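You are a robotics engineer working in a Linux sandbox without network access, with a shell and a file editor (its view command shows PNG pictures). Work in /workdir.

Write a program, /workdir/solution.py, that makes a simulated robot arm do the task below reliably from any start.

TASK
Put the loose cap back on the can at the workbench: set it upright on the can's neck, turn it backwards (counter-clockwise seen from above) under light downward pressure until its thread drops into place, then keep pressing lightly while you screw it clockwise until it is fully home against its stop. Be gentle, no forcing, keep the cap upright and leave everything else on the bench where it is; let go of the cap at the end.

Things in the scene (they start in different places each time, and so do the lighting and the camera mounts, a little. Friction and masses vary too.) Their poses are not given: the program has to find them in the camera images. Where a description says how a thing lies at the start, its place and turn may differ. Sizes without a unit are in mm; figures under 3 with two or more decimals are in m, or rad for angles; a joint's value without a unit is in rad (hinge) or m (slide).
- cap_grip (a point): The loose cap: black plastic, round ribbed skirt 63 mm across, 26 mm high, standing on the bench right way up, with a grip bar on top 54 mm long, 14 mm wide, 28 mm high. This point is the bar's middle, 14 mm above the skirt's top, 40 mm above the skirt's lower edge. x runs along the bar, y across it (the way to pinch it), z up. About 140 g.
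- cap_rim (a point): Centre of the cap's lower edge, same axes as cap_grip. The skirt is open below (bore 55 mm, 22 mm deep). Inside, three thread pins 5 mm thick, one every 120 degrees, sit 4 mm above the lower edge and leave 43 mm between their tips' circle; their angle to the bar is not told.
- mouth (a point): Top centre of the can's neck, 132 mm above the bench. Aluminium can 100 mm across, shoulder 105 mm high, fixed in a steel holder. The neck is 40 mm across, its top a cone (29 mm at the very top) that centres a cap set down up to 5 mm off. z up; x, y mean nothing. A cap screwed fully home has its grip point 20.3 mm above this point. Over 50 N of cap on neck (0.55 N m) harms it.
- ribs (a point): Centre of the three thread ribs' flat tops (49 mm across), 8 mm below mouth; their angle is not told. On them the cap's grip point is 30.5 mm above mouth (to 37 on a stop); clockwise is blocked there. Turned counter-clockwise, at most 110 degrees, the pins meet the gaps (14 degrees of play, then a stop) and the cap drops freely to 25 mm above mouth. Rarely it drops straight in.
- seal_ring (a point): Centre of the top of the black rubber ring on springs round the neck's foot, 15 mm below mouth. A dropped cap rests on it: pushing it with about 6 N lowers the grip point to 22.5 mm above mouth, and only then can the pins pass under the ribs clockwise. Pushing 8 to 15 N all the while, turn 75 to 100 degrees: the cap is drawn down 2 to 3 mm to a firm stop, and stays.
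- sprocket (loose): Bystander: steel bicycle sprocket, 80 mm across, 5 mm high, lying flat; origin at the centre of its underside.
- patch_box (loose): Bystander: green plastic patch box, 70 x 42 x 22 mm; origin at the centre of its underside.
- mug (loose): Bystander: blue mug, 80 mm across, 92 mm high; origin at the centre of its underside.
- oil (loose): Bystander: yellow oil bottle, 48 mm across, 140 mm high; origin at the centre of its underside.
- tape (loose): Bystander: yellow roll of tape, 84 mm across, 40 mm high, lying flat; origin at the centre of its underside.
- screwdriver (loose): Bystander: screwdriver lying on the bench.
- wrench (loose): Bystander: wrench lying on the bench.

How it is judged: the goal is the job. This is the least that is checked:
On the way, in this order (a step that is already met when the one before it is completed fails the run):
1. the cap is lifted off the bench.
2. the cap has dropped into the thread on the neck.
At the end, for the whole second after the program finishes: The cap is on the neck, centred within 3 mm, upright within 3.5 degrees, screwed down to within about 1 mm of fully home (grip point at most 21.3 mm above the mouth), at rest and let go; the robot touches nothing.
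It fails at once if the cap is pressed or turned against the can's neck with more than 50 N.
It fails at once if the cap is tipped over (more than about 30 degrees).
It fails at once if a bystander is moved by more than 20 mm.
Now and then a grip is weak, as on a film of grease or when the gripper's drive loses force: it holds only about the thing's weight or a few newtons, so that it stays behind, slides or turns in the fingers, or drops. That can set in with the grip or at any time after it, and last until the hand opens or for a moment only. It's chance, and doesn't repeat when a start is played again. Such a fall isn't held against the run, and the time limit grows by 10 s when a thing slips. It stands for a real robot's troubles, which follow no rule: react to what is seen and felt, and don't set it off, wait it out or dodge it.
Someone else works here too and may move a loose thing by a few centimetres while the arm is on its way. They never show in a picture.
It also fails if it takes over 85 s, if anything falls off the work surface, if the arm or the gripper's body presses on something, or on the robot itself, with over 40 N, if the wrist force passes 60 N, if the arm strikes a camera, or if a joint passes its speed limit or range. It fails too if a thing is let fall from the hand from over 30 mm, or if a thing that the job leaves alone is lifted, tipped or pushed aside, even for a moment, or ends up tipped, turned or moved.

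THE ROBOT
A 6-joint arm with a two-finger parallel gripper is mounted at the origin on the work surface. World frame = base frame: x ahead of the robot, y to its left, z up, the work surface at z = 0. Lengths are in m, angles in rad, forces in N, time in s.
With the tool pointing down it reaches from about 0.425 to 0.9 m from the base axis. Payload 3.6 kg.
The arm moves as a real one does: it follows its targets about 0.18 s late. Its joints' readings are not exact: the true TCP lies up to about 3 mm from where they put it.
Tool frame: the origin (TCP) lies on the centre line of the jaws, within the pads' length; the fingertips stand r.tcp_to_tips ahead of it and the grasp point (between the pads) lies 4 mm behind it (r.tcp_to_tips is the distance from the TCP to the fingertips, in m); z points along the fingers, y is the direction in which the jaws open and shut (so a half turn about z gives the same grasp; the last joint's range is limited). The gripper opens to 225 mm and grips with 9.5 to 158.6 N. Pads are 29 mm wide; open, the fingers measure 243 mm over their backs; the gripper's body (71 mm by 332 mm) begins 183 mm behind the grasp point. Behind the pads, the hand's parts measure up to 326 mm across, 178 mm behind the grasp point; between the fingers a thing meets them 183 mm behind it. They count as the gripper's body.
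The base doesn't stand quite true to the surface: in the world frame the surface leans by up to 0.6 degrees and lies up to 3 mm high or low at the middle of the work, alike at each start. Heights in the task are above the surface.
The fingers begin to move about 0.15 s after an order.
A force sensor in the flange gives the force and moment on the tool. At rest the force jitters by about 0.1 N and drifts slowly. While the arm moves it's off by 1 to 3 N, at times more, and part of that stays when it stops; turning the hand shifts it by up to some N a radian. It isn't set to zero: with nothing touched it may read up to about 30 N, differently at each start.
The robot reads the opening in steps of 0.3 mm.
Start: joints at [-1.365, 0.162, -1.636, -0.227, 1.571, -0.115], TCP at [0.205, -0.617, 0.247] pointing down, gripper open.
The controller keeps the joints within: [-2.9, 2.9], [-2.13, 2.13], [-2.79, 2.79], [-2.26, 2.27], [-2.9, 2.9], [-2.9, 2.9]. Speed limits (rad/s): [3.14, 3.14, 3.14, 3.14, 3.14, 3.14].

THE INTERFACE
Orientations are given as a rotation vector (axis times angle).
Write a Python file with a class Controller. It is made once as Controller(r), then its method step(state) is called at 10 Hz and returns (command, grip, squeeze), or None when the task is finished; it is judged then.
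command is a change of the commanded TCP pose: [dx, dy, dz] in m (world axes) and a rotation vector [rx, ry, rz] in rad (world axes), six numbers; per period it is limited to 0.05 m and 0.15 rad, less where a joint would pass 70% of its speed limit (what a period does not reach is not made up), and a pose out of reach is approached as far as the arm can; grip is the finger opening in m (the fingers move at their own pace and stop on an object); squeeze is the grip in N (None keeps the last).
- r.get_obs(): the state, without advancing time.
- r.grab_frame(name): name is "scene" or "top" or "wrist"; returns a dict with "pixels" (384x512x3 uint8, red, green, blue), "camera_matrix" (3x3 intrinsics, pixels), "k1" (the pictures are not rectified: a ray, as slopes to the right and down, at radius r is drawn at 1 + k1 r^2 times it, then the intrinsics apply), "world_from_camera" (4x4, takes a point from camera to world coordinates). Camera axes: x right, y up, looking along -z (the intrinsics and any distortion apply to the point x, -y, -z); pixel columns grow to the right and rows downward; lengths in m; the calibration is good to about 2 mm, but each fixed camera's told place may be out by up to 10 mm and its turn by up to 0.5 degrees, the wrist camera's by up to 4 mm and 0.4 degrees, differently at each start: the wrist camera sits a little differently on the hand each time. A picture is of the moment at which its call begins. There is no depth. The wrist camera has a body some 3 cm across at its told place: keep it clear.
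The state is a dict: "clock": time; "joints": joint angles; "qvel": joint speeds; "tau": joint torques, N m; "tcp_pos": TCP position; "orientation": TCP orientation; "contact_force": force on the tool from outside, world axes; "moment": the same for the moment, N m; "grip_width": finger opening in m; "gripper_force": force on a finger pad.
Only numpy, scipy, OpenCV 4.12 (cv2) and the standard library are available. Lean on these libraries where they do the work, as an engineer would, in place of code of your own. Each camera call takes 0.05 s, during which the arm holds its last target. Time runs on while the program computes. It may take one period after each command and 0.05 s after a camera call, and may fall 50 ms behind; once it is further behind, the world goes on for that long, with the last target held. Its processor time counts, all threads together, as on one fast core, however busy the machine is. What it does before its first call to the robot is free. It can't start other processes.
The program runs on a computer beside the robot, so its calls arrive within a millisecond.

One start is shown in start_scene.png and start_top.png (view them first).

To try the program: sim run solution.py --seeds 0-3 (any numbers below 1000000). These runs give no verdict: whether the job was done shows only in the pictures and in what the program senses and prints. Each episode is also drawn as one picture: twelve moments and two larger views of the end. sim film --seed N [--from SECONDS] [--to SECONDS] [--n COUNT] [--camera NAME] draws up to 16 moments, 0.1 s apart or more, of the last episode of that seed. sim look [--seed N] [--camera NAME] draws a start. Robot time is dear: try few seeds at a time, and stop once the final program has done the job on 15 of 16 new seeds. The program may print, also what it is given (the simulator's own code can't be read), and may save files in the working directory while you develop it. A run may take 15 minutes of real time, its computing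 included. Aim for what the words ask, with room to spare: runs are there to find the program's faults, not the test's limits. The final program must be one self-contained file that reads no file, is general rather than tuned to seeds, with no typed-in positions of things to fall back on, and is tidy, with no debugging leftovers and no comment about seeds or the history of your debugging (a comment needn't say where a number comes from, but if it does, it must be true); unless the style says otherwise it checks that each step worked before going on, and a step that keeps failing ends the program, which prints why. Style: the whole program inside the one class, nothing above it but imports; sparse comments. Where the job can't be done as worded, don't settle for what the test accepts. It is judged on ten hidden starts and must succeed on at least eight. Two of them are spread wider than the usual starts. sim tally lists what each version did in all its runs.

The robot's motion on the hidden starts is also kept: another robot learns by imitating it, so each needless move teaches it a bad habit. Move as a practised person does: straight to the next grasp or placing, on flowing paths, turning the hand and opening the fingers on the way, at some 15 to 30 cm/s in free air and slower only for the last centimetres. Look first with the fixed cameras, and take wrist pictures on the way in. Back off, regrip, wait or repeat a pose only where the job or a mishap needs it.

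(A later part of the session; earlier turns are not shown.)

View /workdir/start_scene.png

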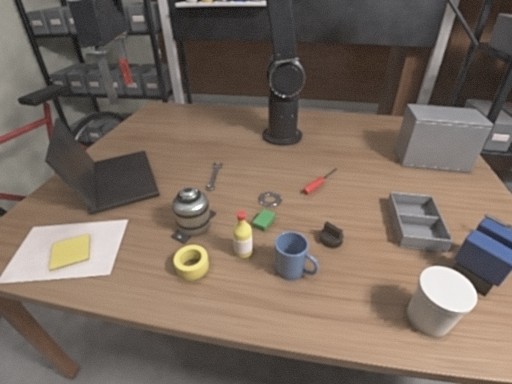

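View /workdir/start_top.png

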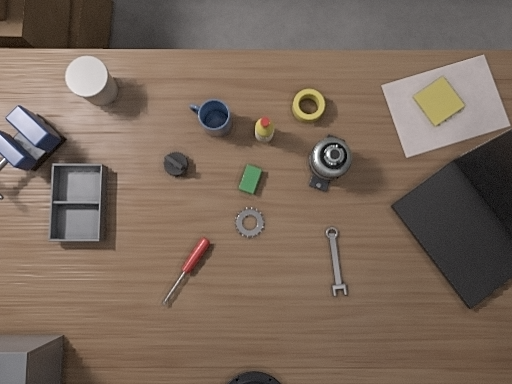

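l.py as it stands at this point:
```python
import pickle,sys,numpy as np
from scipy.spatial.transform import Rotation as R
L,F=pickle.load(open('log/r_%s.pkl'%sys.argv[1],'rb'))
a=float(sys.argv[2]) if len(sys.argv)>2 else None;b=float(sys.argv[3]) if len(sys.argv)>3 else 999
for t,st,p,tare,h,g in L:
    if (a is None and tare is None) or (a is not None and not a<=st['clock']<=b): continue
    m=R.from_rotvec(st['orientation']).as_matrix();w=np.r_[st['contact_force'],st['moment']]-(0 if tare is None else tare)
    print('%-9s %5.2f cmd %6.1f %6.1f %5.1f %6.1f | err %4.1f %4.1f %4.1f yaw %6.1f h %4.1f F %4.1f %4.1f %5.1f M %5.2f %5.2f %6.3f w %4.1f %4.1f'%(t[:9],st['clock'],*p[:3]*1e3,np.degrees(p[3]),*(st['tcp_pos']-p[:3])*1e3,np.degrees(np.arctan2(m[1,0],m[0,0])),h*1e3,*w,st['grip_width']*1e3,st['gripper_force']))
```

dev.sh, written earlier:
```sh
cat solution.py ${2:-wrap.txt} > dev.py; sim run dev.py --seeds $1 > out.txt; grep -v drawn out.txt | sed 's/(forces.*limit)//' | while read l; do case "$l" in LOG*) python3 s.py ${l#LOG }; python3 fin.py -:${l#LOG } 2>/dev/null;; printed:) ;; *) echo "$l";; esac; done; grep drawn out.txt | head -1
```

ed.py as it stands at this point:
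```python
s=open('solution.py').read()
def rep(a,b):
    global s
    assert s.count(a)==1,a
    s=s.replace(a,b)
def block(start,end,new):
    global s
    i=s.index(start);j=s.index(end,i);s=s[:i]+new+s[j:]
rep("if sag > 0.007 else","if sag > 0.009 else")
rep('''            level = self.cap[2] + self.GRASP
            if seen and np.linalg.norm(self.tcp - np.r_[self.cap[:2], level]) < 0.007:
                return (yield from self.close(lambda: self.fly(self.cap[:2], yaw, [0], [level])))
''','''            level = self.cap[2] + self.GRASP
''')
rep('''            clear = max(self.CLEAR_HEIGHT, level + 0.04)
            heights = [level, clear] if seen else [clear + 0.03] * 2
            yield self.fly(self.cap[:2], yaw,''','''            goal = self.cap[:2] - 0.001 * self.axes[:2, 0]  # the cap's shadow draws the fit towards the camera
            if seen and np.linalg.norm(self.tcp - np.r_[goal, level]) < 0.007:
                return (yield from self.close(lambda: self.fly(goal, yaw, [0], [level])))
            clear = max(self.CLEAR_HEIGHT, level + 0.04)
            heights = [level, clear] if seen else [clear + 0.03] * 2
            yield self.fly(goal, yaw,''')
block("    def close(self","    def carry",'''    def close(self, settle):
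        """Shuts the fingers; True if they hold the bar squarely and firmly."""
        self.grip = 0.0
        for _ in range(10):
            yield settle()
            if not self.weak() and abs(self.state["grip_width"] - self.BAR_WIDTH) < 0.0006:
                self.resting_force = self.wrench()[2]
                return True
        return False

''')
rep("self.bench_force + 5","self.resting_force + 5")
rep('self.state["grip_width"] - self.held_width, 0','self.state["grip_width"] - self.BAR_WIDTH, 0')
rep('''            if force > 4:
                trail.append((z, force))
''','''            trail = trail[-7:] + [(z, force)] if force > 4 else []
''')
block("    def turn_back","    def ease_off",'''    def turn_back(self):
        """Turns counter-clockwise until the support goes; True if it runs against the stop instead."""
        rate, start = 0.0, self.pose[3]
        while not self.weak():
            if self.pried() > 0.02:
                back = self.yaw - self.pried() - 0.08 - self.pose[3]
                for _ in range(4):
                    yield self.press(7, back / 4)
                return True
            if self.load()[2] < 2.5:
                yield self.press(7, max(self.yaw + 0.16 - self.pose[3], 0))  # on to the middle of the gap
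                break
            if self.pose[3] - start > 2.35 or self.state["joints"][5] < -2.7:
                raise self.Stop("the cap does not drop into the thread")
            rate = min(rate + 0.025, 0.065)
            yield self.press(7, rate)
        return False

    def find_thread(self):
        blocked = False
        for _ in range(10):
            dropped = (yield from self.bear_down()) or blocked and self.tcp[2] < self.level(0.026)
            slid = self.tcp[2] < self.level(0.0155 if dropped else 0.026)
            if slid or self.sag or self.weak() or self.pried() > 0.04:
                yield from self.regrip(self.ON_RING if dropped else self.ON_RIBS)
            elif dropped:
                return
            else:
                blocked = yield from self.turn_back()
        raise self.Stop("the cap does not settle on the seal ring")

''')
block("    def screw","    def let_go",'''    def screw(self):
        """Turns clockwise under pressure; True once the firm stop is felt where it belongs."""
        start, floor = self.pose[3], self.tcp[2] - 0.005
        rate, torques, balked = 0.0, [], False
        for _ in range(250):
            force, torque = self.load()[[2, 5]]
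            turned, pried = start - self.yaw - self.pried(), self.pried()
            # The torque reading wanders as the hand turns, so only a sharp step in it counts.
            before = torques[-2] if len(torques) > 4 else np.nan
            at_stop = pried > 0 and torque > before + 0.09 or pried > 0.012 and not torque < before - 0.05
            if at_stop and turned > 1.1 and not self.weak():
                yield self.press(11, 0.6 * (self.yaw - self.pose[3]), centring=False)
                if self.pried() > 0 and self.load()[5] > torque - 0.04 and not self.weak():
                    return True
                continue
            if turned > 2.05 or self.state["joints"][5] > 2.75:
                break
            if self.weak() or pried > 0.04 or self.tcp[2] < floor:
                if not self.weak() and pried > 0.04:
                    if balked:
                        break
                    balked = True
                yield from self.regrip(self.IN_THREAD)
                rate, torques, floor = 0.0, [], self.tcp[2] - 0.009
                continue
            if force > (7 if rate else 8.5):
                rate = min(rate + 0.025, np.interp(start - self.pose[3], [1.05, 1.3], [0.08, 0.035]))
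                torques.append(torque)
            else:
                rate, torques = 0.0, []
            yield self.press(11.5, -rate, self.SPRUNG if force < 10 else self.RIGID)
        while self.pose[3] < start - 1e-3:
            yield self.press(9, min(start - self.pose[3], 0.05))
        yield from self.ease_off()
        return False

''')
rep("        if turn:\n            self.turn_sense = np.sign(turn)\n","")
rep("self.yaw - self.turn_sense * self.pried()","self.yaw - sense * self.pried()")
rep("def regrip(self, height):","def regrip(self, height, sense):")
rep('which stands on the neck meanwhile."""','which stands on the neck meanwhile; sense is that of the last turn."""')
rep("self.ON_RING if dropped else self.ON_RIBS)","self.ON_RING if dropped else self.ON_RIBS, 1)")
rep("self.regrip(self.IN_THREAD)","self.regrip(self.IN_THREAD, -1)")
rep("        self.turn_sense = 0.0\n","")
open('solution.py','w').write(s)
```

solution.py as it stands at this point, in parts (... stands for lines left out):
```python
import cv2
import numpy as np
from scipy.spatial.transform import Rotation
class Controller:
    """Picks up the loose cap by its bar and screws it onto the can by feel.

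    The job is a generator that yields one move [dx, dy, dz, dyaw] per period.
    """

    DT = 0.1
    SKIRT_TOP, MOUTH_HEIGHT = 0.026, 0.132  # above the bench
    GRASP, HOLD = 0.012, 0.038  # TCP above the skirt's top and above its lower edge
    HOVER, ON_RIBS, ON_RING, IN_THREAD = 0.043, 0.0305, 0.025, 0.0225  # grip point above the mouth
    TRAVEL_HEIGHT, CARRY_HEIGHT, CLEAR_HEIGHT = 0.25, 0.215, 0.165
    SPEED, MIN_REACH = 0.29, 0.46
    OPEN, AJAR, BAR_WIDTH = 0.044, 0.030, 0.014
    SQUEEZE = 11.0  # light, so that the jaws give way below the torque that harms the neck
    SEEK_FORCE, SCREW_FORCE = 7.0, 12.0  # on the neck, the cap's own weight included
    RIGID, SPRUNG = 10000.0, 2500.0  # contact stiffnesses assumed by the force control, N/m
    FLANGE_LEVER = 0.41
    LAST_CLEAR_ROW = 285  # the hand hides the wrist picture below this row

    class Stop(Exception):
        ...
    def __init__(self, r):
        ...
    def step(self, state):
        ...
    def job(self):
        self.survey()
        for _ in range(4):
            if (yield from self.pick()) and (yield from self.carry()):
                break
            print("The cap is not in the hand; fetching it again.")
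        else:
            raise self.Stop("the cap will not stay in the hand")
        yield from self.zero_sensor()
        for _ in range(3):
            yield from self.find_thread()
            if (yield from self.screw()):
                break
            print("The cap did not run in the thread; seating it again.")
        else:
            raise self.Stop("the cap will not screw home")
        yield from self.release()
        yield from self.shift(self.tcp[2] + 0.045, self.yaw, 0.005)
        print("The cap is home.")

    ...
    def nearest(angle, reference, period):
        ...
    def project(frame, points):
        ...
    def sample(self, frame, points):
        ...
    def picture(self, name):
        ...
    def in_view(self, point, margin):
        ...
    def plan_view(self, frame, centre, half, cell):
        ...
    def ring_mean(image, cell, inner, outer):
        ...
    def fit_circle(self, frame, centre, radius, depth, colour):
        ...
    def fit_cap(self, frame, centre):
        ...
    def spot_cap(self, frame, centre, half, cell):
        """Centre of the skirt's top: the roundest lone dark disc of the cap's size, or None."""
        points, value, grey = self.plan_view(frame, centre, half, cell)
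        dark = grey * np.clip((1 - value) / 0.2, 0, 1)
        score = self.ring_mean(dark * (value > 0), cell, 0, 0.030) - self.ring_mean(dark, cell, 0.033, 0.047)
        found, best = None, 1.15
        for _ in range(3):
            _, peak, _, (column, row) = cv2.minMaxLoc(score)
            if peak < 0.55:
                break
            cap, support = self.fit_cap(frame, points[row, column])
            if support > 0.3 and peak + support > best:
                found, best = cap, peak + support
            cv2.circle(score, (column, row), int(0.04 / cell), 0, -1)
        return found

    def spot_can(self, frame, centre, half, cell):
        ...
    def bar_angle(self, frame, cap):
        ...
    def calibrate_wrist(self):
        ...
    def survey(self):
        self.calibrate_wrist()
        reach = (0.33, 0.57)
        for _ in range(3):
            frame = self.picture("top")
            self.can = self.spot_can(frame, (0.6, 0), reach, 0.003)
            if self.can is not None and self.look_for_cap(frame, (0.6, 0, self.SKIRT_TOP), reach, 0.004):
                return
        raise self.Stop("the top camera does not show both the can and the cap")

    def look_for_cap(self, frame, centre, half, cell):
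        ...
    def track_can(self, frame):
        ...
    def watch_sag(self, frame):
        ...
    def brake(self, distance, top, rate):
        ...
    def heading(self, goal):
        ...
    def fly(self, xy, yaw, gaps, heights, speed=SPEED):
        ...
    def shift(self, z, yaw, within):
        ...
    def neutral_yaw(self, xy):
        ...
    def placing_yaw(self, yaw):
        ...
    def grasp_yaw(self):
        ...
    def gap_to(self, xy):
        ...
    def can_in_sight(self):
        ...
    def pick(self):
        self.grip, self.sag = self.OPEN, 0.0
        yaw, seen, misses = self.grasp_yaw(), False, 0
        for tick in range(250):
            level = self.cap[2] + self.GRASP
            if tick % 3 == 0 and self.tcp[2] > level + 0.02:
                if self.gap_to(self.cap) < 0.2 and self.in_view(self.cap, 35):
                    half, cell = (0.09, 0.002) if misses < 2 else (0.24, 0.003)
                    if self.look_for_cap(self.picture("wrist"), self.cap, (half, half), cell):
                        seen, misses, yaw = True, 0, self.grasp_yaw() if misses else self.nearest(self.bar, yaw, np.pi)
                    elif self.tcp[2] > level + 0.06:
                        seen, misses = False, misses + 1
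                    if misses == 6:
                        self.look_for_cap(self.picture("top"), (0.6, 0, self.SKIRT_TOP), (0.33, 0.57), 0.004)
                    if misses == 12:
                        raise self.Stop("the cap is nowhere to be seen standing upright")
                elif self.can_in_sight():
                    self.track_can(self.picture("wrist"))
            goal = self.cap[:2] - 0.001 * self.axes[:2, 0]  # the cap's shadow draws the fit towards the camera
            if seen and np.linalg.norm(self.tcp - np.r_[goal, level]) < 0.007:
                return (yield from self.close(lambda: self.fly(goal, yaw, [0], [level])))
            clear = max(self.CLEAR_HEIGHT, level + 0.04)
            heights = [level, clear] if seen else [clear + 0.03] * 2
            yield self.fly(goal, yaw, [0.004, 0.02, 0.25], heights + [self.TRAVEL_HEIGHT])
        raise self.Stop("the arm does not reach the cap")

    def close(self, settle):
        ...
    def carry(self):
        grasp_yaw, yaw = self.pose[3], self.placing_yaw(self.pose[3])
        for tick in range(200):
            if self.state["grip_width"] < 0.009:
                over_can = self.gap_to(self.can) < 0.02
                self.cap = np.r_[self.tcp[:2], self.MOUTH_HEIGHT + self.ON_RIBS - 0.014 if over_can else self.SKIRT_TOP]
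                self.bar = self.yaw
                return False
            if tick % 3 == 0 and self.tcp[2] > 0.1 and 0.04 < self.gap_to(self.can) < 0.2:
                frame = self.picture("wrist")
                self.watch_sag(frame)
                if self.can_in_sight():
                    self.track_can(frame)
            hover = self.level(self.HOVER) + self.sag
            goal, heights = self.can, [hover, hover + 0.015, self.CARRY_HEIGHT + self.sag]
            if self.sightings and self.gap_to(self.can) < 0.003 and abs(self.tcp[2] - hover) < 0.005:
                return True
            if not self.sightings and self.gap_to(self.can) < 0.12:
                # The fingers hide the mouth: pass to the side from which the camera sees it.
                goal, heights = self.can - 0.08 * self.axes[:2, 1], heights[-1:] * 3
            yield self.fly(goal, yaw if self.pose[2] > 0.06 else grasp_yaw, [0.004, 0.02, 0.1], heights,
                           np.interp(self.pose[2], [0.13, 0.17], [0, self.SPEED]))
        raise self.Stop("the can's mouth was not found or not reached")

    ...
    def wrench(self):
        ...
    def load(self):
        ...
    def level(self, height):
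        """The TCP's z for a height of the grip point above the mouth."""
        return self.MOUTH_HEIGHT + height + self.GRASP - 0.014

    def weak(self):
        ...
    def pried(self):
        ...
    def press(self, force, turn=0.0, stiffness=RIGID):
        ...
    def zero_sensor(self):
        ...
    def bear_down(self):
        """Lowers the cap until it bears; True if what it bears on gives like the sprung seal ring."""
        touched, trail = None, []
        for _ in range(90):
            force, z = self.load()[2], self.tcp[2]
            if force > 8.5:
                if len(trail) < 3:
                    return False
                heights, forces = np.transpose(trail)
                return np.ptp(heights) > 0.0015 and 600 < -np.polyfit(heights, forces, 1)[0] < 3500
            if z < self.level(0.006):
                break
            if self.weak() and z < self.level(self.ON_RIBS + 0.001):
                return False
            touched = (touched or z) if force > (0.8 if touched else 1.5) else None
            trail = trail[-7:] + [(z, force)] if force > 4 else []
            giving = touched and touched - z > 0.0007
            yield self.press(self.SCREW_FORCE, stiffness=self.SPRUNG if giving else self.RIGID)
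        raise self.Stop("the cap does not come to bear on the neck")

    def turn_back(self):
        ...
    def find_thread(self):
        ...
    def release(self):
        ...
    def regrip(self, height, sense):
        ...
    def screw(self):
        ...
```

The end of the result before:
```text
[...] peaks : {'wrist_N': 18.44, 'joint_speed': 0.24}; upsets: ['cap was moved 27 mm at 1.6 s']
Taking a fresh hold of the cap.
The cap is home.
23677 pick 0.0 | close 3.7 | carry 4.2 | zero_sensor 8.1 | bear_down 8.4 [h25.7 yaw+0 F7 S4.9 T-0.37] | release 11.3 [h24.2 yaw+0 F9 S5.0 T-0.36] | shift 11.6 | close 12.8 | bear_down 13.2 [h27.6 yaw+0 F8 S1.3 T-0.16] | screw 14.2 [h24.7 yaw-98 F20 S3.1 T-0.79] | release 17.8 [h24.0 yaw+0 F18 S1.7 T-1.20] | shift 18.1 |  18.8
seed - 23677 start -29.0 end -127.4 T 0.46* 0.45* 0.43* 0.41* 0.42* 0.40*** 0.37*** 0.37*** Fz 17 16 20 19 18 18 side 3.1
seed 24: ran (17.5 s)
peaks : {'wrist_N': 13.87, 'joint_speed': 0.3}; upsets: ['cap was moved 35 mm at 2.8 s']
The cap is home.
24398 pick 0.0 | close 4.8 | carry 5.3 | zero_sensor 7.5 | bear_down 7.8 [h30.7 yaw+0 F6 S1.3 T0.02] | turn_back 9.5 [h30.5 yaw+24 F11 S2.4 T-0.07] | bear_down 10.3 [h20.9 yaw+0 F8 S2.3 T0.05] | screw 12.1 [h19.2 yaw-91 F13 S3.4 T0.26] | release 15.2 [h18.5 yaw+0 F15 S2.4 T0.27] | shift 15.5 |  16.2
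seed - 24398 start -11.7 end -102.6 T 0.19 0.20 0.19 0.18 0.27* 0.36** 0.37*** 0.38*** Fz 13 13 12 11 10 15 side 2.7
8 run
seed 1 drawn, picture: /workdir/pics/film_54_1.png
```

```bash
cd /workdir; python3 l.py 21621 12.6 15.6; echo; python3 l.py 23677 9.8 11.5;  python3 l.py 23677 15 18.0; echo; python3 l.py 21624 13 14.1
```

```text
screw     12.65 cmd  640.0   79.3 147.8  -77.9 | err  1.2 -0.5  1.6 yaw  -65.8 h 19.4 F -2.2  1.7  11.5 M  0.25  0.63  0.245 w 13.9 11.0
screw     12.75 cmd  639.9   79.3 147.9  -82.2 | err  1.2 -0.5  1.5 yaw  -70.1 h 19.4 F -5.8  2.0  13.7 M  0.38  1.15  0.303 w 13.9 11.0
screw     12.85 cmd  639.7   79.4 148.0  -86.5 | err  1.4 -0.6  1.4 yaw  -74.4 h 19.4 F -6.0  2.1  14.7 M  0.34  1.51  0.327 w 14.1 11.0
screw     12.95 cmd  639.5   79.4 148.1  -90.8 | err  1.6 -0.6  1.3 yaw  -78.7 h 19.4 F -5.2  1.7  14.9 M  0.31  1.23  0.328 w 14.1 10.9
screw     13.05 cmd  639.3   79.5 148.2  -95.1 | err  1.8 -0.6  1.2 yaw  -83.0 h 19.4 F -6.0  2.7  15.5 M  0.35  1.39  0.340 w 14.1 11.0
screw     13.15 cmd  639.2   79.5 148.2  -99.4 | err  1.9 -0.7  1.2 yaw  -87.3 h 19.4 F -5.5  2.8  14.0 M  0.54  1.29  0.338 w 14.1 11.0
screw     13.25 cmd  639.1   79.6 148.5 -103.7 | err  2.0 -0.7  0.9 yaw  -91.6 h 19.3 F -5.3  3.3  17.5 M  0.31  1.00  0.382 w 14.1 11.0
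screw     13.35 cmd  638.9   79.6 148.8 -107.8 | err  2.0 -0.8  0.5 yaw  -95.9 h 19.3 F -7.1  3.8  21.1 M  0.33  1.26  0.462 w 14.1 11.0
screw     13.45 cmd  638.8   79.7 149.0 -111.2 | err  2.1 -0.8  0.3 yaw -100.2 h 19.3 F -3.8  4.0  20.9 M  0.41  0.85  0.456 w 14.1 10.8
screw     13.55 cmd  638.7   79.7 149.2 -114.2 | err  2.3 -0.9  0.0 yaw -104.3 h 19.3 F -5.2  4.1  20.6 M  0.57  1.18  0.437 w 14.1 11.1
screw     13.65 cmd  638.6   79.8 149.4 -116.7 | err  2.4 -1.0 -0.1 yaw -108.1 h 19.3 F -4.8  4.5  19.9 M  0.45  0.78  0.446 w 14.1 11.1
screw     13.75 cmd  638.6   79.8 149.6 -118.9 | err  2.4 -1.0 -0.4 yaw -111.4 h 19.3 F -4.3  3.5  20.0 M  0.40  0.68  0.421 w 14.1 11.1
screw     13.85 cmd  638.5   79.8 149.8 -120.9 | err  2.4 -1.0 -0.6 yaw -114.2 h 19.2 F -4.0  4.4  20.1 M  0.46  0.74  0.443 w 14.1 11.1
screw     13.95 cmd  638.4   79.9 150.0 -122.8 | err  2.5 -1.1 -0.8 yaw -116.7 h 19.3 F -4.7  5.1  20.1 M  0.59  0.90  0.461 w 14.1 11.1
screw     14.05 cmd  638.4   80.0 150.3 -124.6 | err  2.6 -1.1 -1.0 yaw -118.9 h 19.3 F -4.1  5.7  20.3 M  0.62  0.71  0.446 w 14.1 11.1
screw     14.15 cmd  638.3   80.0 150.5 -126.2 | err  2.7 -1.2 -1.2 yaw -120.9 h 19.3 F -3.5  6.0  20.1 M  0.65  0.66  0.437 w 14.1 11.1
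screw     14.25 cmd  638.2   80.1 150.7 -127.7 | err  2.7 -1.3 -1.4 yaw -122.8 h 19.3 F -3.6  5.9  19.7 M  0.80  0.68  0.454 w 14.1 11.1
screw     14.35 cmd  638.2   80.1 150.9 -129.1 | err  2.8 -1.3 -1.6 yaw -124.5 h 19.2 F -3.8  5.7  19.9 M  0.63  0.53  0.468 w 14.1 11.0
screw     14.45 cmd  638.2   80.2 151.1 -130.5 | err  2.8 -1.3 -1.9 yaw -126.1 h 19.3 F -2.8  4.5  20.4 M  0.46  0.38  0.443 w 14.1 11.0
screw     14.55 cmd  638.2   80.2 151.3 -131.9 | err  2.8 -1.4 -2.0 yaw -127.6 h 19.3 F -2.8  5.2  20.2 M  0.31  0.31  0.437 w 14.1 11.0
screw     14.65 cmd  638.2   80.2 151.5 -133.2 | err  2.8 -1.4 -2.3 yaw -129.0 h 19.3 F -2.6  5.1  20.0 M  0.24  0.27  0.433 w 14.1 11.0
screw     14.75 cmd  638.2   80.2 151.7 -134.6 | err  2.8 -1.3 -2.4 yaw -130.4 h 19.3 F -2.3  4.6  19.5 M  0.20  0.22  0.446 w 14.1 11.0
screw     14.85 cmd  638.2   80.2 151.9 -136.0 | err  2.8 -1.4 -2.6 yaw -131.8 h 19.3 F -2.3  4.3  19.8 M  0.16  0.22  0.438 w 14.1 11.0
screw     14.95 cmd  638.2   80.2 152.1 -137.4 | err  2.8 -1.4 -2.8 yaw -133.2 h 19.3 F -3.3  4.6  19.5 M  0.03  0.50  0.503 w 14.1 11.1
screw     15.05 cmd  638.2   80.2 152.1 -135.7 | err  2.5 -1.3 -2.9 yaw -134.6 h 19.3 F -1.3  4.5  16.3 M  0.11 -0.15  0.518 w 14.4 11.2
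release   15.15 cmd  638.2   80.2 152.1 -135.7 | err  2.3 -1.4 -2.9 yaw -135.7 h 19.3 F -0.4  5.6  14.9 M  0.40 -0.41  0.524 w 14.7 11.4
release   15.25 cmd  638.2   80.2 152.1 -135.7 | err  2.2 -1.4 -2.9 yaw -135.8 h 19.3 F  0.3  6.0  14.8 M  0.52 -0.63  0.566 w 14.7 11.4
release   15.35 cmd  638.2   80.2 152.1 -135.7 | err  1.5 -1.4 -3.4 yaw -135.8 h 18.8 F -2.1  5.1   1.3 M  0.21  0.16  0.133 w 17.7  0.0
shift     15.45 cmd  640.8   79.1 159.1 -135.8 | err -2.4 -0.3 -11.0 yaw -135.8 h 18.2 F -1.6  5.1   2.0 M  0.12  0.07  0.147 w 27.4  0.0
shift     15.55 cmd  640.8   79.1 172.9 -135.8 | err -3.5 -0.3 -24.0 yaw -135.8 h 18.9 F -0.9  4.6   2.2 M  0.12 -0.03  0.160 w 29.6  0.0

bear_down  9.80 cmd  516.2  181.2 161.9  -28.8 | err  0.8 -0.6  2.4 yaw  -28.8 h 34.3 F -2.2  3.4   7.3 M  1.48  0.96 -0.319 w 14.1 11.1
bear_down  9.90 cmd  516.1  181.4 161.3  -28.8 | err  0.7 -0.9  2.3 yaw  -28.8 h 33.6 F -1.9  4.3   4.7 M  1.82  0.56 -0.339 w 14.1 11.1
bear_down 10.00 cmd  516.0  181.7 160.7  -28.8 | err  0.6 -1.2  2.3 yaw  -28.8 h 33.0 F -1.0  4.6   4.5 M  1.90  0.45 -0.332 w 14.1 11.1
bear_down 10.10 cmd  516.0  182.0 160.1  -28.8 | err  0.6 -1.4  2.3 yaw  -28.8 h 32.4 F -0.2  4.4   4.7 M  1.84  0.30 -0.349 w 14.1 11.1
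bear_down 10.20 cmd  516.0  182.2 159.5  -28.8 | err  0.6 -1.7  2.3 yaw  -28.8 h 31.8 F -0.3  4.6   5.1 M  1.83  0.23 -0.357 w 14.1 11.1
bear_down 10.30 cmd  515.9  182.5 158.9  -28.8 | err  0.7 -2.0  2.2 yaw  -28.8 h 31.1 F -0.3  4.2   4.8 M  1.79  0.16 -0.351 w 14.1 11.1
bear_down 10.40 cmd  515.9  182.7 158.3  -28.8 | err  0.7 -2.2  2.2 yaw  -28.8 h 30.5 F  0.2  3.5   4.8 M  1.69  0.11 -0.351 w 14.1 11.1
bear_down 10.50 cmd  515.9  182.7 157.7  -28.8 | err  0.6 -1.9  2.2 yaw  -28.7 h 29.9 F  0.8 -0.3   4.8 M -0.11 -0.26 -0.361 w 14.1 11.1
bear_down 10.60 cmd  515.9  182.6 157.1  -28.8 | err  0.5 -1.6  2.2 yaw  -28.7 h 29.3 F  1.2 -2.6   4.9 M -0.87 -0.39 -0.351 w 14.1 11.1
bear_down 10.70 cmd  516.0  182.5 156.5  -28.8 | err  0.3 -1.3  2.1 yaw  -28.7 h 28.6 F  1.2 -3.7   5.1 M -1.35 -0.54 -0.341 w 14.1 11.1
bear_down 10.80 cmd  516.1  182.2 155.9  -28.8 | err  0.2 -1.0  2.1 yaw  -28.7 h 28.0 F  1.2 -4.8   4.7 M -1.76 -0.61 -0.366 w 14.1 11.1
bear_down 10.90 cmd  516.2  181.9 155.3  -28.8 | err  0.1 -0.6  2.1 yaw  -28.8 h 27.4 F  1.6 -5.3   4.9 M -1.88 -0.64 -0.371 w 14.1 11.1
bear_down 11.00 cmd  516.3  181.7 154.7  -28.8 | err -0.0 -0.3  2.1 yaw  -28.8 h 26.8 F  1.7 -5.3   4.7 M -1.87 -0.67 -0.365 w 14.1 11.1
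bear_down 11.10 cmd  516.4  181.4 154.1  -28.8 | err -0.1 -0.1  2.1 yaw  -28.8 h 26.2 F  1.6 -5.6   4.5 M -1.89 -0.66 -0.367 w 14.1 11.1
bear_down 11.20 cmd  516.4  181.1 153.7  -28.8 | err -0.1  0.2  1.9 yaw  -28.8 h 25.7 F -0.2 -5.8   7.3 M -2.01 -0.09 -0.371 w 14.1 11.1
release   11.30 cmd  516.4  181.1 153.7  -28.8 | err -0.1  0.3  1.5 yaw  -28.8 h 25.2 F -0.6 -5.6   8.5 M -2.04  0.15 -0.360 w 14.1 11.1
release   11.40 cmd  516.4  181.1 153.7  -28.8 | err -0.1  0.3  1.1 yaw  -28.8 h 24.8 F -0.7 -5.6   8.4 M -2.04  0.16 -0.345 w 14.1 11.1
release   11.50 cmd  516.4  181.1 153.7  -28.8 | err -0.5  0.3  0.5 yaw  -28.8 h 24.2 F  0.8 -1.9   1.0 M -0.11 -0.08  0.011 w 17.2  0.0
screw     15.00 cmd  516.4  180.6 153.1  -59.1 | err  0.8 -0.0  1.9 yaw  -47.5 h 25.0 F  1.2 -3.0  10.1 M -0.05  0.15  0.081 w 13.9 11.0
screw     15.10 cmd  516.4  180.6 153.3  -63.4 | err  0.9  0.0  1.6 yaw  -51.8 h 24.9 F  0.9 -2.1  11.5 M -0.07  0.23  0.070 w 13.9 11.0
screw     15.20 cmd  516.4  180.6 153.2  -67.7 | err  1.0  0.0  1.6 yaw  -56.1 h 24.8 F  0.9 -2.6  11.5 M -0.09  0.26  0.049 w 13.9 11.0
screw     15.30 cmd  516.4  180.6 153.2  -72.0 | err  1.1  0.0  1.6 yaw  -60.4 h 24.8 F  0.9 -2.7  11.0 M -0.03  0.15 -0.001 w 13.9 11.0
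screw     15.40 cmd  516.4  180.6 153.2  -76.3 | err  1.1  0.1  1.6 yaw  -64.7 h 24.8 F  0.7 -3.0  12.4 M  0.01  0.12 -0.061 w 13.9 11.0
screw     15.50 cmd  516.4  180.6 153.2  -80.6 | err  1.1  0.1  1.6 yaw  -69.0 h 24.8 F  1.7 -3.2  11.9 M  0.01  0.11 -0.101 w 13.9 11.0
screw     15.60 cmd  516.4  180.6 153.2  -84.9 | err  1.1  0.0  1.7 yaw  -73.3 h 24.9 F  1.8 -4.0  11.2 M  0.03  0.13 -0.164 w 13.9 11.0
screw     15.70 cmd  516.4  180.6 153.2  -89.2 | err  1.1  0.0  1.7 yaw  -77.6 h 24.8 F  1.3 -4.2  11.0 M  0.05  0.13 -0.214 w 13.9 11.0
screw     15.80 cmd  516.4  180.6 153.2  -93.5 | err  1.1  0.1  1.7 yaw  -81.9 h 24.8 F  1.4 -4.4  11.5 M  0.06  0.13 -0.266 w 13.9 11.0
screw     15.90 cmd  516.4  180.6 153.2  -97.6 | err  1.1  0.0  1.7 yaw  -86.2 h 24.8 F  2.4 -5.3  12.1 M  0.07  0.11 -0.342 w 13.9 11.0
screw     16.00 cmd  516.4  180.6 153.1 -101.0 | err  1.1  0.1  1.7 yaw  -90.5 h 24.8 F  1.9 -5.8  10.9 M  0.11  0.10 -0.419 w 13.9 11.0
screw     16.10 cmd  516.4  180.6 153.1 -104.0 | err  1.1  0.1  1.7 yaw  -94.6 h 24.8 F  2.7 -7.1  11.3 M  0.10  0.09 -0.478 w 13.9 11.0
screw     16.20 cmd  516.4  180.6 153.1 -106.5 | err  1.1  0.1  1.8 yaw  -98.4 h 24.9 F  1.7 -6.3  10.9 M -0.01  0.34 -0.539 w 13.9 11.0
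screw     16.30 cmd  516.4  180.6 153.0 -108.7 | err  1.1  0.0  1.8 yaw -101.6 h 24.8 F  0.6 -7.8  11.0 M -0.21  0.70 -0.564 w 13.9 11.0
screw     16.40 cmd  516.3  180.6 153.1 -110.7 | err  1.2  0.1  1.8 yaw -104.5 h 24.8 F -0.7 -9.1  11.8 M -0.37  0.90 -0.586 w 13.9 11.0
screw     16.50 cmd  516.1  180.5 153.1 -112.6 | err  1.3  0.2  1.8 yaw -106.9 h 24.8 F -0.8 -9.4  11.8 M -0.52  1.16 -0.619 w 13.9 11.0
screw     16.60 cmd  516.1  180.5 153.2 -114.4 | err  1.4  0.2  1.5 yaw -109.1 h 24.8 F -1.0 -9.1  15.3 M -0.45  0.89 -0.588 w 13.9 11.1
screw     16.70 cmd  516.0  180.5 153.3 -116.0 | err  1.4  0.2  1.4 yaw -111.1 h 24.7 F -0.5 -9.1  15.6 M -0.25  0.97 -0.612 w 14.1 11.1
screw     16.80 cmd  515.8  180.4 153.5 -117.5 | err  1.5  0.2  1.3 yaw -113.0 h 24.8 F -0.4 -9.0  16.7 M -0.19  1.12 -0.630 w 14.1 11.1
screw     16.90 cmd  515.7  180.4 153.6 -118.9 | err  1.7  0.3  1.2 yaw -114.7 h 24.8 F -1.9 -8.8  16.6 M -0.13  1.23 -0.649 w 14.1 11.1
screw     17.00 cmd  515.5  180.4 153.7 -120.3 | err  1.8  0.3  1.0 yaw -116.3 h 24.7 F -1.7 -8.5  16.3 M -0.10  1.27 -0.683 w 14.1 11.1
screw     17.10 cmd  515.4  180.4 153.8 -121.6 | err  1.9  0.3  0.9 yaw -117.8 h 24.7 F -2.1 -9.3  16.8 M -0.11  1.26 -0.694 w 14.1 11.1
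screw     17.20 cmd  515.2  180.4 153.9 -123.0 | err  2.1  0.3  0.8 yaw -119.2 h 24.7 F -1.9 -9.6  16.6 M -0.11  1.24 -0.737 w 14.1 11.1
screw     17.30 cmd  515.1  180.4 154.1 -124.4 | err  2.3  0.3  0.7 yaw -120.6 h 24.7 F -1.7 -8.9  16.3 M -0.02  1.20 -0.751 w 14.1 11.1
screw     17.40 cmd  515.0  180.4 154.2 -125.8 | err  2.4  0.3  0.6 yaw -122.0 h 24.8 F -1.4 -9.6  16.5 M  0.02  1.24 -0.764 w 14.1 11.1
screw     17.50 cmd  514.8  180.4 154.3 -127.1 | err  2.6  0.3  0.5 yaw -123.4 h 24.7 F -2.2 -9.7  16.1 M  0.05  1.26 -0.783 w 14.1 11.1
screw     17.60 cmd  514.7  180.4 154.6 -128.5 | err  2.6  0.3  0.1 yaw -124.8 h 24.7 F -1.2 -9.8  19.5 M  0.17  1.07 -0.775 w 14.1 11.2
screw     17.70 cmd  514.7  180.4 154.7 -127.1 | err  2.6  0.3 -0.1 yaw -126.1 h 24.7 F -0.9 -8.9  18.9 M  0.23  0.67 -0.795 w 14.7 11.1
release   17.80 cmd  514.7  180.4 154.7 -127.3 | err  2.6  0.2 -0.1 yaw -127.3 h 24.6 F -0.7 -9.2  18.4 M  0.24  0.63 -0.827 w 14.7 11.3
release   17.90 cmd  514.7  180.4 154.7 -127.3 | err  2.6  0.2 -0.1 yaw -127.4 h 24.6 F -0.7 -9.2  17.9 M  0.24  0.63 -0.823 w 14.7 11.3
release   18.00 cmd  514.7  180.4 154.7 -127.3 | err  2.0  0.1 -0.7 yaw -127.4 h 24.0 F  1.0 -9.1   1.1 M  0.13  0.06 -1.195 w 17.7  0.0

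screw     13.05 cmd  621.8 -100.2 147.6 -124.0 | err  1.4 -1.3  2.0 yaw -112.2 h 19.6 F -2.5 -2.5  12.5 M  0.26  0.27  0.040 w 13.9 11.0
screw     13.15 cmd  621.8 -100.2 147.6 -127.5 | err  1.4 -1.3  2.0 yaw -116.5 h 19.6 F -3.4 -3.2  12.4 M  0.29  0.25  0.040 w 13.9 11.0
screw     13.25 cmd  621.8 -100.2 147.6 -130.4 | err  1.4 -1.3  2.0 yaw -120.7 h 19.6 F -2.9 -4.3  12.1 M  0.29  0.44  0.006 w 13.9 11.0
screw     13.35 cmd  621.7 -100.2 147.6 -132.9 | err  1.5 -1.3  1.9 yaw -124.4 h 19.6 F -5.5 -3.5  12.7 M  0.36  1.07  0.050 w 13.9 11.0
screw     13.45 cmd  621.4 -100.1 147.7 -135.1 | err  1.7 -1.4  1.9 yaw -127.7 h 19.6 F -7.0 -2.6  13.1 M  0.45  1.63  0.042 w 14.1 11.0
screw     13.55 cmd  621.1 -100.0 147.7 -137.2 | err  2.0 -1.5  1.8 yaw -130.5 h 19.5 F -8.6 -1.9  14.2 M  0.60  2.17  0.067 w 14.1 11.0
screw     13.65 cmd  620.9 -100.0 148.0 -139.1 | err  2.2 -1.5  1.5 yaw -133.0 h 19.5 F -6.7 -2.9  18.0 M  0.41  1.58  0.113 w 14.1 11.1
screw     13.75 cmd  620.8  -99.9 148.2 -140.8 | err  2.3 -1.6  1.3 yaw -135.2 h 19.4 F -5.4 -2.6  18.8 M  0.42  1.04  0.113 w 14.4 11.2
screw     13.85 cmd  620.7  -99.9 148.4 -142.4 | err  2.3 -1.6  0.9 yaw -137.2 h 19.4 F -5.7 -2.8  20.3 M  0.43  1.08  0.156 w 14.4 11.3
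release   13.95 cmd  620.7  -99.9 148.4 -139.1 | err  2.3 -1.6  0.9 yaw -139.1 h 19.3 F -5.4 -2.8  20.2 M  0.39  0.83  0.164 w 15.0 11.5
release   14.05 cmd  620.7  -99.9 148.4 -139.1 | err  2.3 -1.6  0.9 yaw -140.4 h 19.3 F -6.3 -2.5  20.6 M  0.48  1.14  0.119 w 14.7 12.8
```

```bash
cd /workdir; cat > rad.py <<'E'
import pickle,sys,numpy as np
from scipy.spatial.transform import Rotation as R
np.set_printoptions(precision=1,suppress=True,linewidth=200)
for n in sys.argv[1:]:
    L,F=pickle.load(open('log/r_%s.pkl'%n,'rb'))
    can=[x for x in L if x[0]=='zero_sensor'][0][2][:2];u=can/np.linalg.norm(can);B=np.array([u,[-u[1],u[0]]])
    out=n+' r%.2f'%np.linalg.norm(can)
    for t in('turn_back','screw'):
        S=[x for x in L if x[0]==t][3:-3]
        if not S: continue
        d=np.array([B@(x[1]['tcp_pos'][:2]-can) for x in S])*1e3
        f=np.array([B@np.array([-1,1])[:]*0+B@(np.array([-1,1])*(x[1]['moment']-x[3][3:])[[1,0]])/.41 for x in S])
        k=np.linalg.norm(f,axis=1).argmax();A=R.from_rotvec(S[k][1]['orientation']).as_matrix()
        out+=' | %s off %s peak(rad,tan) %s toolx %s'%(t,d.mean(0),f[k],B@A[:2,0])
    print(out)
E
python3 rad.py 27215 27218 27220 27221 30144 30147 30236 30323 5492 9247 21622 21621 21624 21623 23671 23674 24398 16834
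```

```text
27215 r0.47 | turn_back off [ 0.9 -0.4] peak(rad,tan) [ 0.9 -0.1] toolx [ 0.8 -0.6] | screw off [ 0.8 -0.4] peak(rad,tan) [-0.9 -0.3] toolx [ 1.  -0.2]
27218 r0.59 | turn_back off [ 1.3 -0.3] peak(rad,tan) [0.4 1.5] toolx [0.9 0.4] | screw off [ 0.7 -0.3] peak(rad,tan) [-0.7 -0.1] toolx [0. 1.]
27220 r0.58 | turn_back off [ 0.9 -0.5] peak(rad,tan) [-1.  -0.7] toolx [ 0.7 -0.7] | screw off [ 0.5 -0.4] peak(rad,tan) [ 0.7 -0.1] toolx [ 0.2 -1. ]
27221 r0.63 | screw off [ 1.  -0.4] peak(rad,tan) [-4.6  1.4] toolx [-0.6 -0.8]
30144 r0.70 | turn_back off [ 0.9 -0.4] peak(rad,tan) [ 0.3 -1.9] toolx [ 1.  -0.1] | screw off [ 1.3 -0.4] peak(rad,tan) [ 0.2 -1.2] toolx [1.  0.1]
30147 r0.53 | turn_back off [ 1.  -0.3] peak(rad,tan) [1.4 5.3] toolx [1.  0.3] | screw off [1.1 2.3] peak(rad,tan) [-0.8 -0.5] toolx [1.  0.2]
30236 r0.68 | turn_back off [ 1.1 -0.3] peak(rad,tan) [-0.3  1.1] toolx [ 1.  -0.1] | screw off [ 0.8 -0.3] peak(rad,tan) [-0.2  0.5] toolx [ 0.4 -0.9]
30323 r0.57 | turn_back off [ 1.2 -0.4] peak(rad,tan) [ 1.  -1.1] toolx [1.  0.2] | screw off [ 0.9 -0.6] peak(rad,tan) [-0.2 -1. ] toolx [0.8 0.6]
5492 r0.66 | screw off [ 0.9 -0.4] peak(rad,tan) [-0.5  0.2] toolx [0.9 0.5]
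9247 r0.53 | turn_back off [ 1.2 -0.3] peak(rad,tan) [-0.4  1.7] toolx [ 0.8 -0.6] | screw off [ 0.7 -0.3] peak(rad,tan) [-0.6  0.2] toolx [0.8 0.5]
21622 r0.64 | screw off [1.8 1.2] peak(rad,tan) [-0.5 -0.9] toolx [1.  0.2]
21621 r0.65 | screw off [ 0.2 -0.3] peak(rad,tan) [-3.6  1.3] toolx [ 0.1 -1. ]
21624 r0.63 | screw off [ 1.  -0.4] peak(rad,tan) [-5.5  0.6] toolx [-0.5 -0.9]
21623 r0.68 | turn_back off [ 0.8 -0.3] peak(rad,tan) [0.6 1.9] toolx [0.5 0.9] | screw off [ 0.5 -0.3] peak(rad,tan) [-3.1 -1.1] toolx [1.  0.2]
23671 r0.45 | turn_back off [ 1.  -0.3] peak(rad,tan) [0.7 3.9] toolx [ 1. -0.] | screw off [0.6 2.9] peak(rad,tan) [-1.3 -3.8] toolx [ 0.4 -0.9]
23674 r0.58 | turn_back off [ 1.  -0.3] peak(rad,tan) [0.7 1.4] toolx [ 0.7 -0.7] | screw off [ 0.8 -0.6] peak(rad,tan) [-1.2  1.1] toolx [ 1. -0.]
24398 r0.46 | turn_back off [ 1.2 -0.4] peak(rad,tan) [-0.2  1.1] toolx [ 1.  -0.3] | screw off [ 0.6 -0.3] peak(rad,tan) [-2.2 -1.8] toolx [ 0.2 -1. ]
16834 r0.61 | turn_back off [ 0.6 -0.3] peak(rad,tan) [0.2 0.6] toolx [ 0.7 -0.7] | screw off [ 0.5 -0.3] peak(rad,tan) [-0.7  0.1] toolx [ 0.9 -0.5]
```

```bash
cd /workdir; cat > ed5.py <<'E'
exec(open('ed.py').read().split('rep("if sag')[0])
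rep('''            goal, heights = self.can, [hover, hover + 0.015, self.CARRY_HEIGHT + self.sag]
            if self.sightings and self.gap_to(self.can) < 0.003 and''','''            heights = [hover, hover + 0.015, self.CARRY_HEIGHT + self.sag]
            goal = self.can * (1 - 0.001 / np.linalg.norm(self.can))  # the arm bows outwards when it presses
            if self.sightings and self.gap_to(goal) < 0.003 and''')
rep('''                        seen, misses, yaw = True, 0, self.grasp_yaw() if misses else self.nearest(self.bar, yaw, np.pi)
''','''                        seen, misses, yaw = True, 0, self.nearest(self.bar, yaw, np.pi)
                        if abs(yaw - self.neutral_yaw(self.cap)) > 2.6:
                            yaw = self.grasp_yaw()
''')
rep('''        for _ in range(90):
            force, z = self.load()[2], self.tcp[2]
''','''        for tick in range(90):
            force, torque, z = *self.load()[[2, 5]], self.tcp[2]
''')
rep('''            yield self.press(self.SCREW_FORCE, stiffness=self.SPRUNG if giving else self.RIGID)
''','''            if tick < 3:
                idle_torque = torque
            wedged = self.pried() > 0 and abs(torque - idle_torque) > 0.15  # a pin is riding down an edge
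            turn = 0.02 * np.sign(torque - idle_torque) if wedged else 0.0
            yield self.press(self.SCREW_FORCE, turn, self.SPRUNG if giving else self.RIGID)
''')
rep('''                self.cap = np.r_[self.tcp[:2], self.MOUTH_HEIGHT + self.ON_RIBS - 0.014 if over_can else self.SKIRT_TOP]
                self.bar = self.yaw
''','''                top = self.level(self.ON_RIBS) - self.GRASP if over_can else self.SKIRT_TOP
                self.cap, self.bar = np.r_[self.tcp[:2], top], self.yaw
''')
rep("    GRASP, HOLD = 0.012, 0.038  # TCP above the skirt's top and above its lower edge\n","    GRASP, GRIP_POINT = 0.012, 0.014  # the TCP and the grip point above the skirt's top\n")
rep("self.GRASP - 0.014","self.GRASP - self.GRIP_POINT")
rep('''        reach = (0.33, 0.57)
        for _ in range(3):
            frame = self.picture("top")
            self.can = self.spot_can(frame, (0.6, 0), reach, 0.003)
            if self.can is not None and self.look_for_cap(frame, (0.6, 0, self.SKIRT_TOP), reach, 0.004):''','''        for _ in range(3):
            frame = self.picture("top")
            self.can = self.spot_can(frame, *self.SEARCH_AREA, 0.003)
            if self.can is not None and self.look_for_cap(frame, *self.SEARCH_AREA, 0.004):''')
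rep('''self.picture("top"), (0.6, 0, self.SKIRT_TOP), (0.33, 0.57), 0.004)''','''self.picture("top"), *self.SEARCH_AREA, 0.004)''')
rep("    SPEED, MIN_REACH = 0.29, 0.46\n","    SPEED, MIN_REACH = 0.29, 0.46\n    SEARCH_AREA = (0.6, 0, SKIRT_TOP), (0.33, 0.57)  # middle and half sides of the bench within reach\n")
open('solution.py','w').write(s)
E
python3 ed5.py; cat solution.py | sed -n '1,75p;/# Moving in free air/,/# Working by feel/p'; awk 'length>120' solution.py
cat wrap.txt > blind.txt; cat >> blind.txt <<'E'
    def track_can(s, frame):
        if s._tag()=='carry' and getattr(s,'_near',False): super().track_can(frame)
    def fly(s, xy, *a):
        if s._tag()=='carry' and np.linalg.norm(xy-s.can)>.05 and s.gap_to(xy)<.04: s._near=True
        return super().fly(xy,*a)
E
bash dev.sh 4,23 blind.txt;  bash dev.sh 9,18,19,1
```

```text
import cv2
import numpy as np
from scipy.spatial.transform import Rotation


class Controller:
    """Picks up the loose cap by its bar and screws it onto the can by feel.

    The job is a generator that yields one move [dx, dy, dz, dyaw] per period.
    """

    DT = 0.1
    SKIRT_TOP, MOUTH_HEIGHT = 0.026, 0.132  # above the bench
    GRASP, GRIP_POINT = 0.012, 0.014  # the TCP and the grip point above the skirt's top
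    HOVER, ON_RIBS, ON_RING, IN_THREAD = 0.043, 0.0305, 0.025, 0.0225  # grip point above the mouth
    TRAVEL_HEIGHT, CARRY_HEIGHT, CLEAR_HEIGHT = 0.25, 0.215, 0.165
    SPEED, MIN_REACH = 0.29, 0.46
    SEARCH_AREA = (0.6, 0, SKIRT_TOP), (0.33, 0.57)  # middle and half sides of the bench within reach
    OPEN, AJAR, BAR_WIDTH = 0.044, 0.030, 0.014
    SQUEEZE = 11.0  # light, so that the jaws give way below the torque that harms the neck
    SEEK_FORCE, SCREW_FORCE = 7.0, 12.0  # on the neck, the cap's own weight included
    RIGID, SPRUNG = 10000.0, 2500.0  # contact stiffnesses assumed by the force control, N/m
    FLANGE_LEVER = 0.41
    LAST_CLEAR_ROW = 285  # the hand hides the wrist picture below this row

    class Stop(Exception):
        """The job cannot go on."""

    def __init__(self, r):
        cv2.setNumThreads(1)
        self.r = r
        self.script = self.job()
        self.pose = None
        self.velocity = np.zeros(4)
        self.grip, self.squeeze = self.OPEN, self.SQUEEZE
        self.camera_error = np.zeros(3)
        self.sightings = []
        self.sag = 0.0
        self.regrips = 0

    def step(self, state):
        self.state = state
        self.tcp = np.array(state["tcp_pos"])
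        self.axes = Rotation.from_rotvec(state["orientation"]).as_matrix()
        yaw = np.arctan2(self.axes[1, 0], self.axes[0, 0])
        if self.pose is None:
            self.pose = np.r_[self.tcp, yaw]
            self.lagged = self.pose.copy()
        self.yaw = self.nearest(yaw, self.pose[3], 2 * np.pi)
        try:
            move = next(self.script)
        except StopIteration:
            return None
        except self.Stop as reason:
            print("Stopped:", reason)
            return None
        self.lagged += 0.55 * (self.pose - self.lagged)  # where the late arm would be in free air
        self.pose += move
        return np.r_[move[:3], 0, 0, move[3]], self.grip, self.squeeze

    def job(self):
        self.survey()
        for _ in range(4):
            if (yield from self.pick()) and (yield from self.carry()):
                break
            print("The cap is not in the hand; fetching it again.")
        else:
            raise self.Stop("the cap will not stay in the hand")
        yield from self.zero_sensor()
        for _ in range(3):
            yield from self.find_thread()
            if (yield from self.screw()):
                break
            print("The cap did not run in the thread; seating it again.")
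        else:
    # Moving in free air

    def brake(self, distance, top, rate):
        lead, left = rate * self.DT / 2, abs(distance)
        return np.sign(distance) * min(top, np.sqrt(2 * rate * left + lead ** 2) - lead, left / self.DT)

    def heading(self, goal):
        """Straight for the goal, but skirting the zone near the base that the tool cannot reach."""
        here = self.pose[:2]
        distance = np.linalg.norm(goal - here)
        way = (goal - here) / max(distance, 1e-9)
        keep_out, along = min(self.MIN_REACH, np.linalg.norm(goal)), -here @ way
        if 0 < along < distance and np.linalg.norm(here + along * way) < keep_out:
            side = np.sign(here[0] * way[1] - here[1] * way[0])
            angle = np.arctan2(-here[1], -here[0]) - side * np.arcsin(min(1, keep_out / np.linalg.norm(here)))
            way = np.array([np.cos(angle), np.sin(angle)])
        return way, distance

    def fly(self, xy, yaw, gaps, heights, speed=SPEED):
        """One period's move towards xy and yaw, at a height given as a function of the gap still to go."""
        way, distance = self.heading(xy)
        turn = yaw - self.pose[3]
        rise = np.interp(distance + 0.02 * abs(turn), gaps, heights) - self.pose[2]
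        turn_rate = min(abs(turn) * self.SPEED / max(distance - 0.08, 0.01), 1.3)
        change = np.r_[way * self.brake(distance, speed, 0.35), self.brake(rise, 0.24, 0.35),
                       self.brake(turn, turn_rate, 2)] - self.velocity
        change[:2] *= min(1, 0.07 / max(np.linalg.norm(change[:2]), 1e-9))
        change[2:] = np.clip(change[2:], [-0.07, -0.3], [0.07, 0.3])
        self.velocity += change
        return self.velocity * self.DT

    def shift(self, z, yaw, within):
        """Moves up or down over the can; briskly, because the joints stick when they reverse slowly."""
        self.velocity[:] = 0
        for _ in range(20):
            if abs(self.tcp[2] - z) < within and abs(self.yaw - yaw) < 0.03:
                return
            yield self.fly(self.can, yaw, [0], [z])

    def neutral_yaw(self, xy):
        """The yaw that puts the last joint in the middle of its range when the hand is over xy."""
        swing = np.arctan2(xy[1], xy[0]) - np.arctan2(self.tcp[1], self.tcp[0])
        return self.yaw + self.state["joints"][5] + swing

    def placing_yaw(self, yaw):
        """The nearest yaw that leaves the last joint room for both the turn back and the screwing."""
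        middle = self.neutral_yaw(self.can)
        return np.clip(yaw, middle - 0.7, middle + 0.3)

    def grasp_yaw(self):
        middle = self.neutral_yaw(self.cap)
        options = self.nearest(self.bar, middle, np.pi) + np.pi * np.array([-1, 0, 1])
        return min(options[abs(options - middle) < 2.3],
                   key=lambda yaw: abs(yaw - self.yaw) + 1.5 * abs(self.placing_yaw(yaw) - yaw))

    def gap_to(self, xy):
        return np.linalg.norm(xy[:2] - self.tcp[:2])

    def can_in_sight(self):
        return 0.05 < self.gap_to(self.can) < 0.2 and self.in_view(np.r_[self.can, self.MOUTH_HEIGHT], 20)

    def pick(self):
        self.grip, self.sag = self.OPEN, 0.0
        yaw, seen, misses = self.grasp_yaw(), False, 0
        for tick in range(250):
            level = self.cap[2] + self.GRASP
            if tick % 3 == 0 and self.tcp[2] > level + 0.02:
                if self.gap_to(self.cap) < 0.2 and self.in_view(self.cap, 35):
                    half, cell = (0.09, 0.002) if misses < 2 else (0.24, 0.003)
                    if self.look_for_cap(self.picture("wrist"), self.cap, (half, half), cell):
                        seen, misses, yaw = True, 0, self.nearest(self.bar, yaw, np.pi)
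                        if abs(yaw - self.neutral_yaw(self.cap)) > 2.6:
                            yaw = self.grasp_yaw()
                    elif self.tcp[2] > level + 0.06:
                        seen, misses = False, misses + 1
                    if misses == 6:
                        self.look_for_cap(self.picture("top"), *self.SEARCH_AREA, 0.004)
                    if misses == 12:
                        raise self.Stop("the cap is nowhere to be seen standing upright")
                elif self.can_in_sight():
                    self.track_can(self.picture("wrist"))
            goal = self.cap[:2] - 0.001 * self.axes[:2, 0]  # the cap's shadow draws the fit towards the camera
            if seen and np.linalg.norm(self.tcp - np.r_[goal, level]) < 0.007:
                return (yield from self.close(lambda: self.fly(goal, yaw, [0], [level])))
            clear = max(self.CLEAR_HEIGHT, level + 0.04)
            heights = [level, clear] if seen else [clear + 0.03] * 2
            yield self.fly(goal, yaw, [0.004, 0.02, 0.25], heights + [self.TRAVEL_HEIGHT])
        raise self.Stop("the arm does not reach the cap")

    def close(self, settle):
        """Shuts the fingers, once more if the hold is weak; True if they hold the bar squarely and firmly."""
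        for last_try in (False, True):
            self.grip = 0.0
            for _ in range(8):
                yield settle()
                if not self.weak() and abs(self.state["grip_width"] - self.BAR_WIDTH) < 0.0006:
                    self.resting_force = self.wrench()[2]
                    return True
            if last_try or self.state["grip_width"] < 0.009:
                return False
            self.grip = self.AJAR
            for _ in range(4):
                yield settle()

    def carry(self):
        grasp_yaw, yaw = self.pose[3], self.placing_yaw(self.pose[3])
        for tick in range(200):
            if self.state["grip_width"] < 0.009:
                over_can = self.gap_to(self.can) < 0.02
                top = self.level(self.ON_RIBS) - self.GRASP if over_can else self.SKIRT_TOP
                self.cap, self.bar = np.r_[self.tcp[:2], top], self.yaw
                return False
            if tick % 3 == 0 and self.tcp[2] > 0.1 and 0.04 < self.gap_to(self.can) < 0.2:
                frame = self.picture("wrist")
                self.watch_sag(frame)
                if self.can_in_sight():
                    self.track_can(frame)
            hover = self.level(self.HOVER) + self.sag
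            heights = [hover, hover + 0.015, self.CARRY_HEIGHT + self.sag]
            goal = self.can * (1 - 0.001 / np.linalg.norm(self.can))  # the arm bows outwards when it presses
            if self.sightings and self.gap_to(goal) < 0.003 and abs(self.tcp[2] - hover) < 0.005:
                return True
            if not self.sightings and self.gap_to(self.can) < 0.12:
                # The fingers hide the mouth: pass to the side from which the camera sees it.
                goal, heights = self.can - 0.08 * self.axes[:2, 1], heights[-1:] * 3
            yield self.fly(goal, yaw if self.pose[2] > 0.06 else grasp_yaw, [0.004, 0.02, 0.1], heights,
                           np.interp(self.pose[2], [0.13, 0.17], [0, self.SPEED]))
        raise self.Stop("the can's mouth was not found or not reached")

    # Working by feel
seed 4: ran (29.4 s, 0.05 s of it while the program computed)
peaks : {'wrist_N': 5.77, 'joint_speed': 0.31}
Stopped: the can's mouth was not found or not reached
30345 pick 0.0 | close 4.3 | carry 4.8 |  28.1
seed 23: ran (28.5 s)
peaks : {'wrist_N': 4.88, 'joint_speed': 0.24}; upsets: ['cap was moved 27 mm at 1.6 s']
Stopped: the can's mouth was not found or not reached
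30344 pick 0.0 | close 3.7 | carry 4.2 |  27.2
2 run
seed 4 drawn, picture: /workdir/pics/film_56_4.png
seed 9: ran (23.65 s)
peaks : {'wrist_N': 21.5, 'joint_speed': 0.24}; upsets: ['cap was moved 22 mm at 3.4 s']
Taking a fresh hold of the cap.
Taking a fresh hold of the cap.
The cap is home.
4425 pick 0.0 | close 4.8 | carry 5.3 | zero_sensor 7.7 | bear_down 8.0 [h22.4 yaw+0 F8 S5.9 T-0.16] | screw 11.4 [h19.4 yaw-84 F20 S5.2 T0.19] | release 13.9 [h18.5 yaw+0 F23 S3.6 T-0.25] | shift 14.2 | close 15.4 | screw 15.8 [h14.5 yaw+0 F3 S2.8 T-0.29] | release 17.4 [h12.9 yaw+0 F3 S0.8 T-0.29] | shift 17.8 | close 18.9 | screw 19.4 [h20.8 yaw-21 F20 S4.5 T-0.28] | release 21.4 [h20.1 yaw+0 F20 S2.6 T-0.29] | shift 21.6 |  22.4
seed - 4425 start -55.5 end -154.3 T 0.30 0.31 0.33 0.34 0.39* 0.44* 0.45** 0.46** Fz 14 15 19 20 20 20 side 4.5
seed 18: ran (19.5 s)
peaks : {'wrist_N': 16.71, 'joint_speed': 0.31}; upsets: ['cap was moved 35 mm at 2.9 s']
The cap is home.
4428 pick 0.0 | close 4.6 | carry 5.1 | zero_sensor 7.9 | bear_down 8.2 [h31.6 yaw+0 F8 S1.7 T0.05] | turn_back 10.1 [h31.5 yaw+76 F9 S1.7 T0.12] | bear_down 12.3 [h21.7 yaw+0 F8 S2.4 T0.09] | screw 14.0 [h20.3 yaw-91 F14 S4.0 T0.34] | release 17.2 [h19.5 yaw+0 F17 S3.7 T0.30] | shift 17.5 |  18.2
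seed - 4428 start 67.6 end -23.3 T 0.24 0.22 0.22 0.20 0.24 0.34* 0.38** 0.36** Fz 10 11 12 14 16 17 side 0.3
seed 19: ran (18.85 s)
peaks : {'wrist_N': 18.15, 'joint_speed': 0.31}
The cap is home.
4427 pick 0.0 | close 4.5 | carry 5.0 | zero_sensor 7.5 | bear_down 7.8 [h30.7 yaw+0 F7 S1.4 T-0.02] | turn_back 9.4 [h30.0 yaw+69 F11 S4.8 T0.11] | bear_down 11.4 [h21.1 yaw+0 F8 S5.1 T0.17] | screw 13.2 [h19.2 yaw-93 F14 S6.4 T0.34] | release 16.6 [h18.5 yaw+0 F18 S6.0 T0.24] | shift 16.9 |  17.6
seed - 4427 start 7.7 end -87.1 T 0.24 0.23 0.20 0.19 0.20 0.30* 0.33* 0.35* Fz 13 13 13 14 18 18 side 4.2
seed 1: ran (18.95 s)
peaks : {'wrist_N': 14.44, 'joint_speed': 0.25}
The cap is home.
4429 pick 0.0 | close 5.2 | carry 5.7 | zero_sensor 9.3 | bear_down 9.7 [h21.9 yaw+3 F8 S6.0 T0.26] | screw 13.6 [h20.0 yaw-91 F16 S2.8 T0.53] | release 16.6 [h19.7 yaw+0 F14 S3.3 T0.55] | shift 16.9 |  17.6
seed - 4429 start -12.1 end -103.0 T 0.24* 0.25* 0.25* 0.26* 0.34* 0.35* 0.36** 0.37** Fz 15 15 15 14 14 14 side 0.4
4 run
seed 1 drawn, picture: /workdir/pics/film_60_1.png
```

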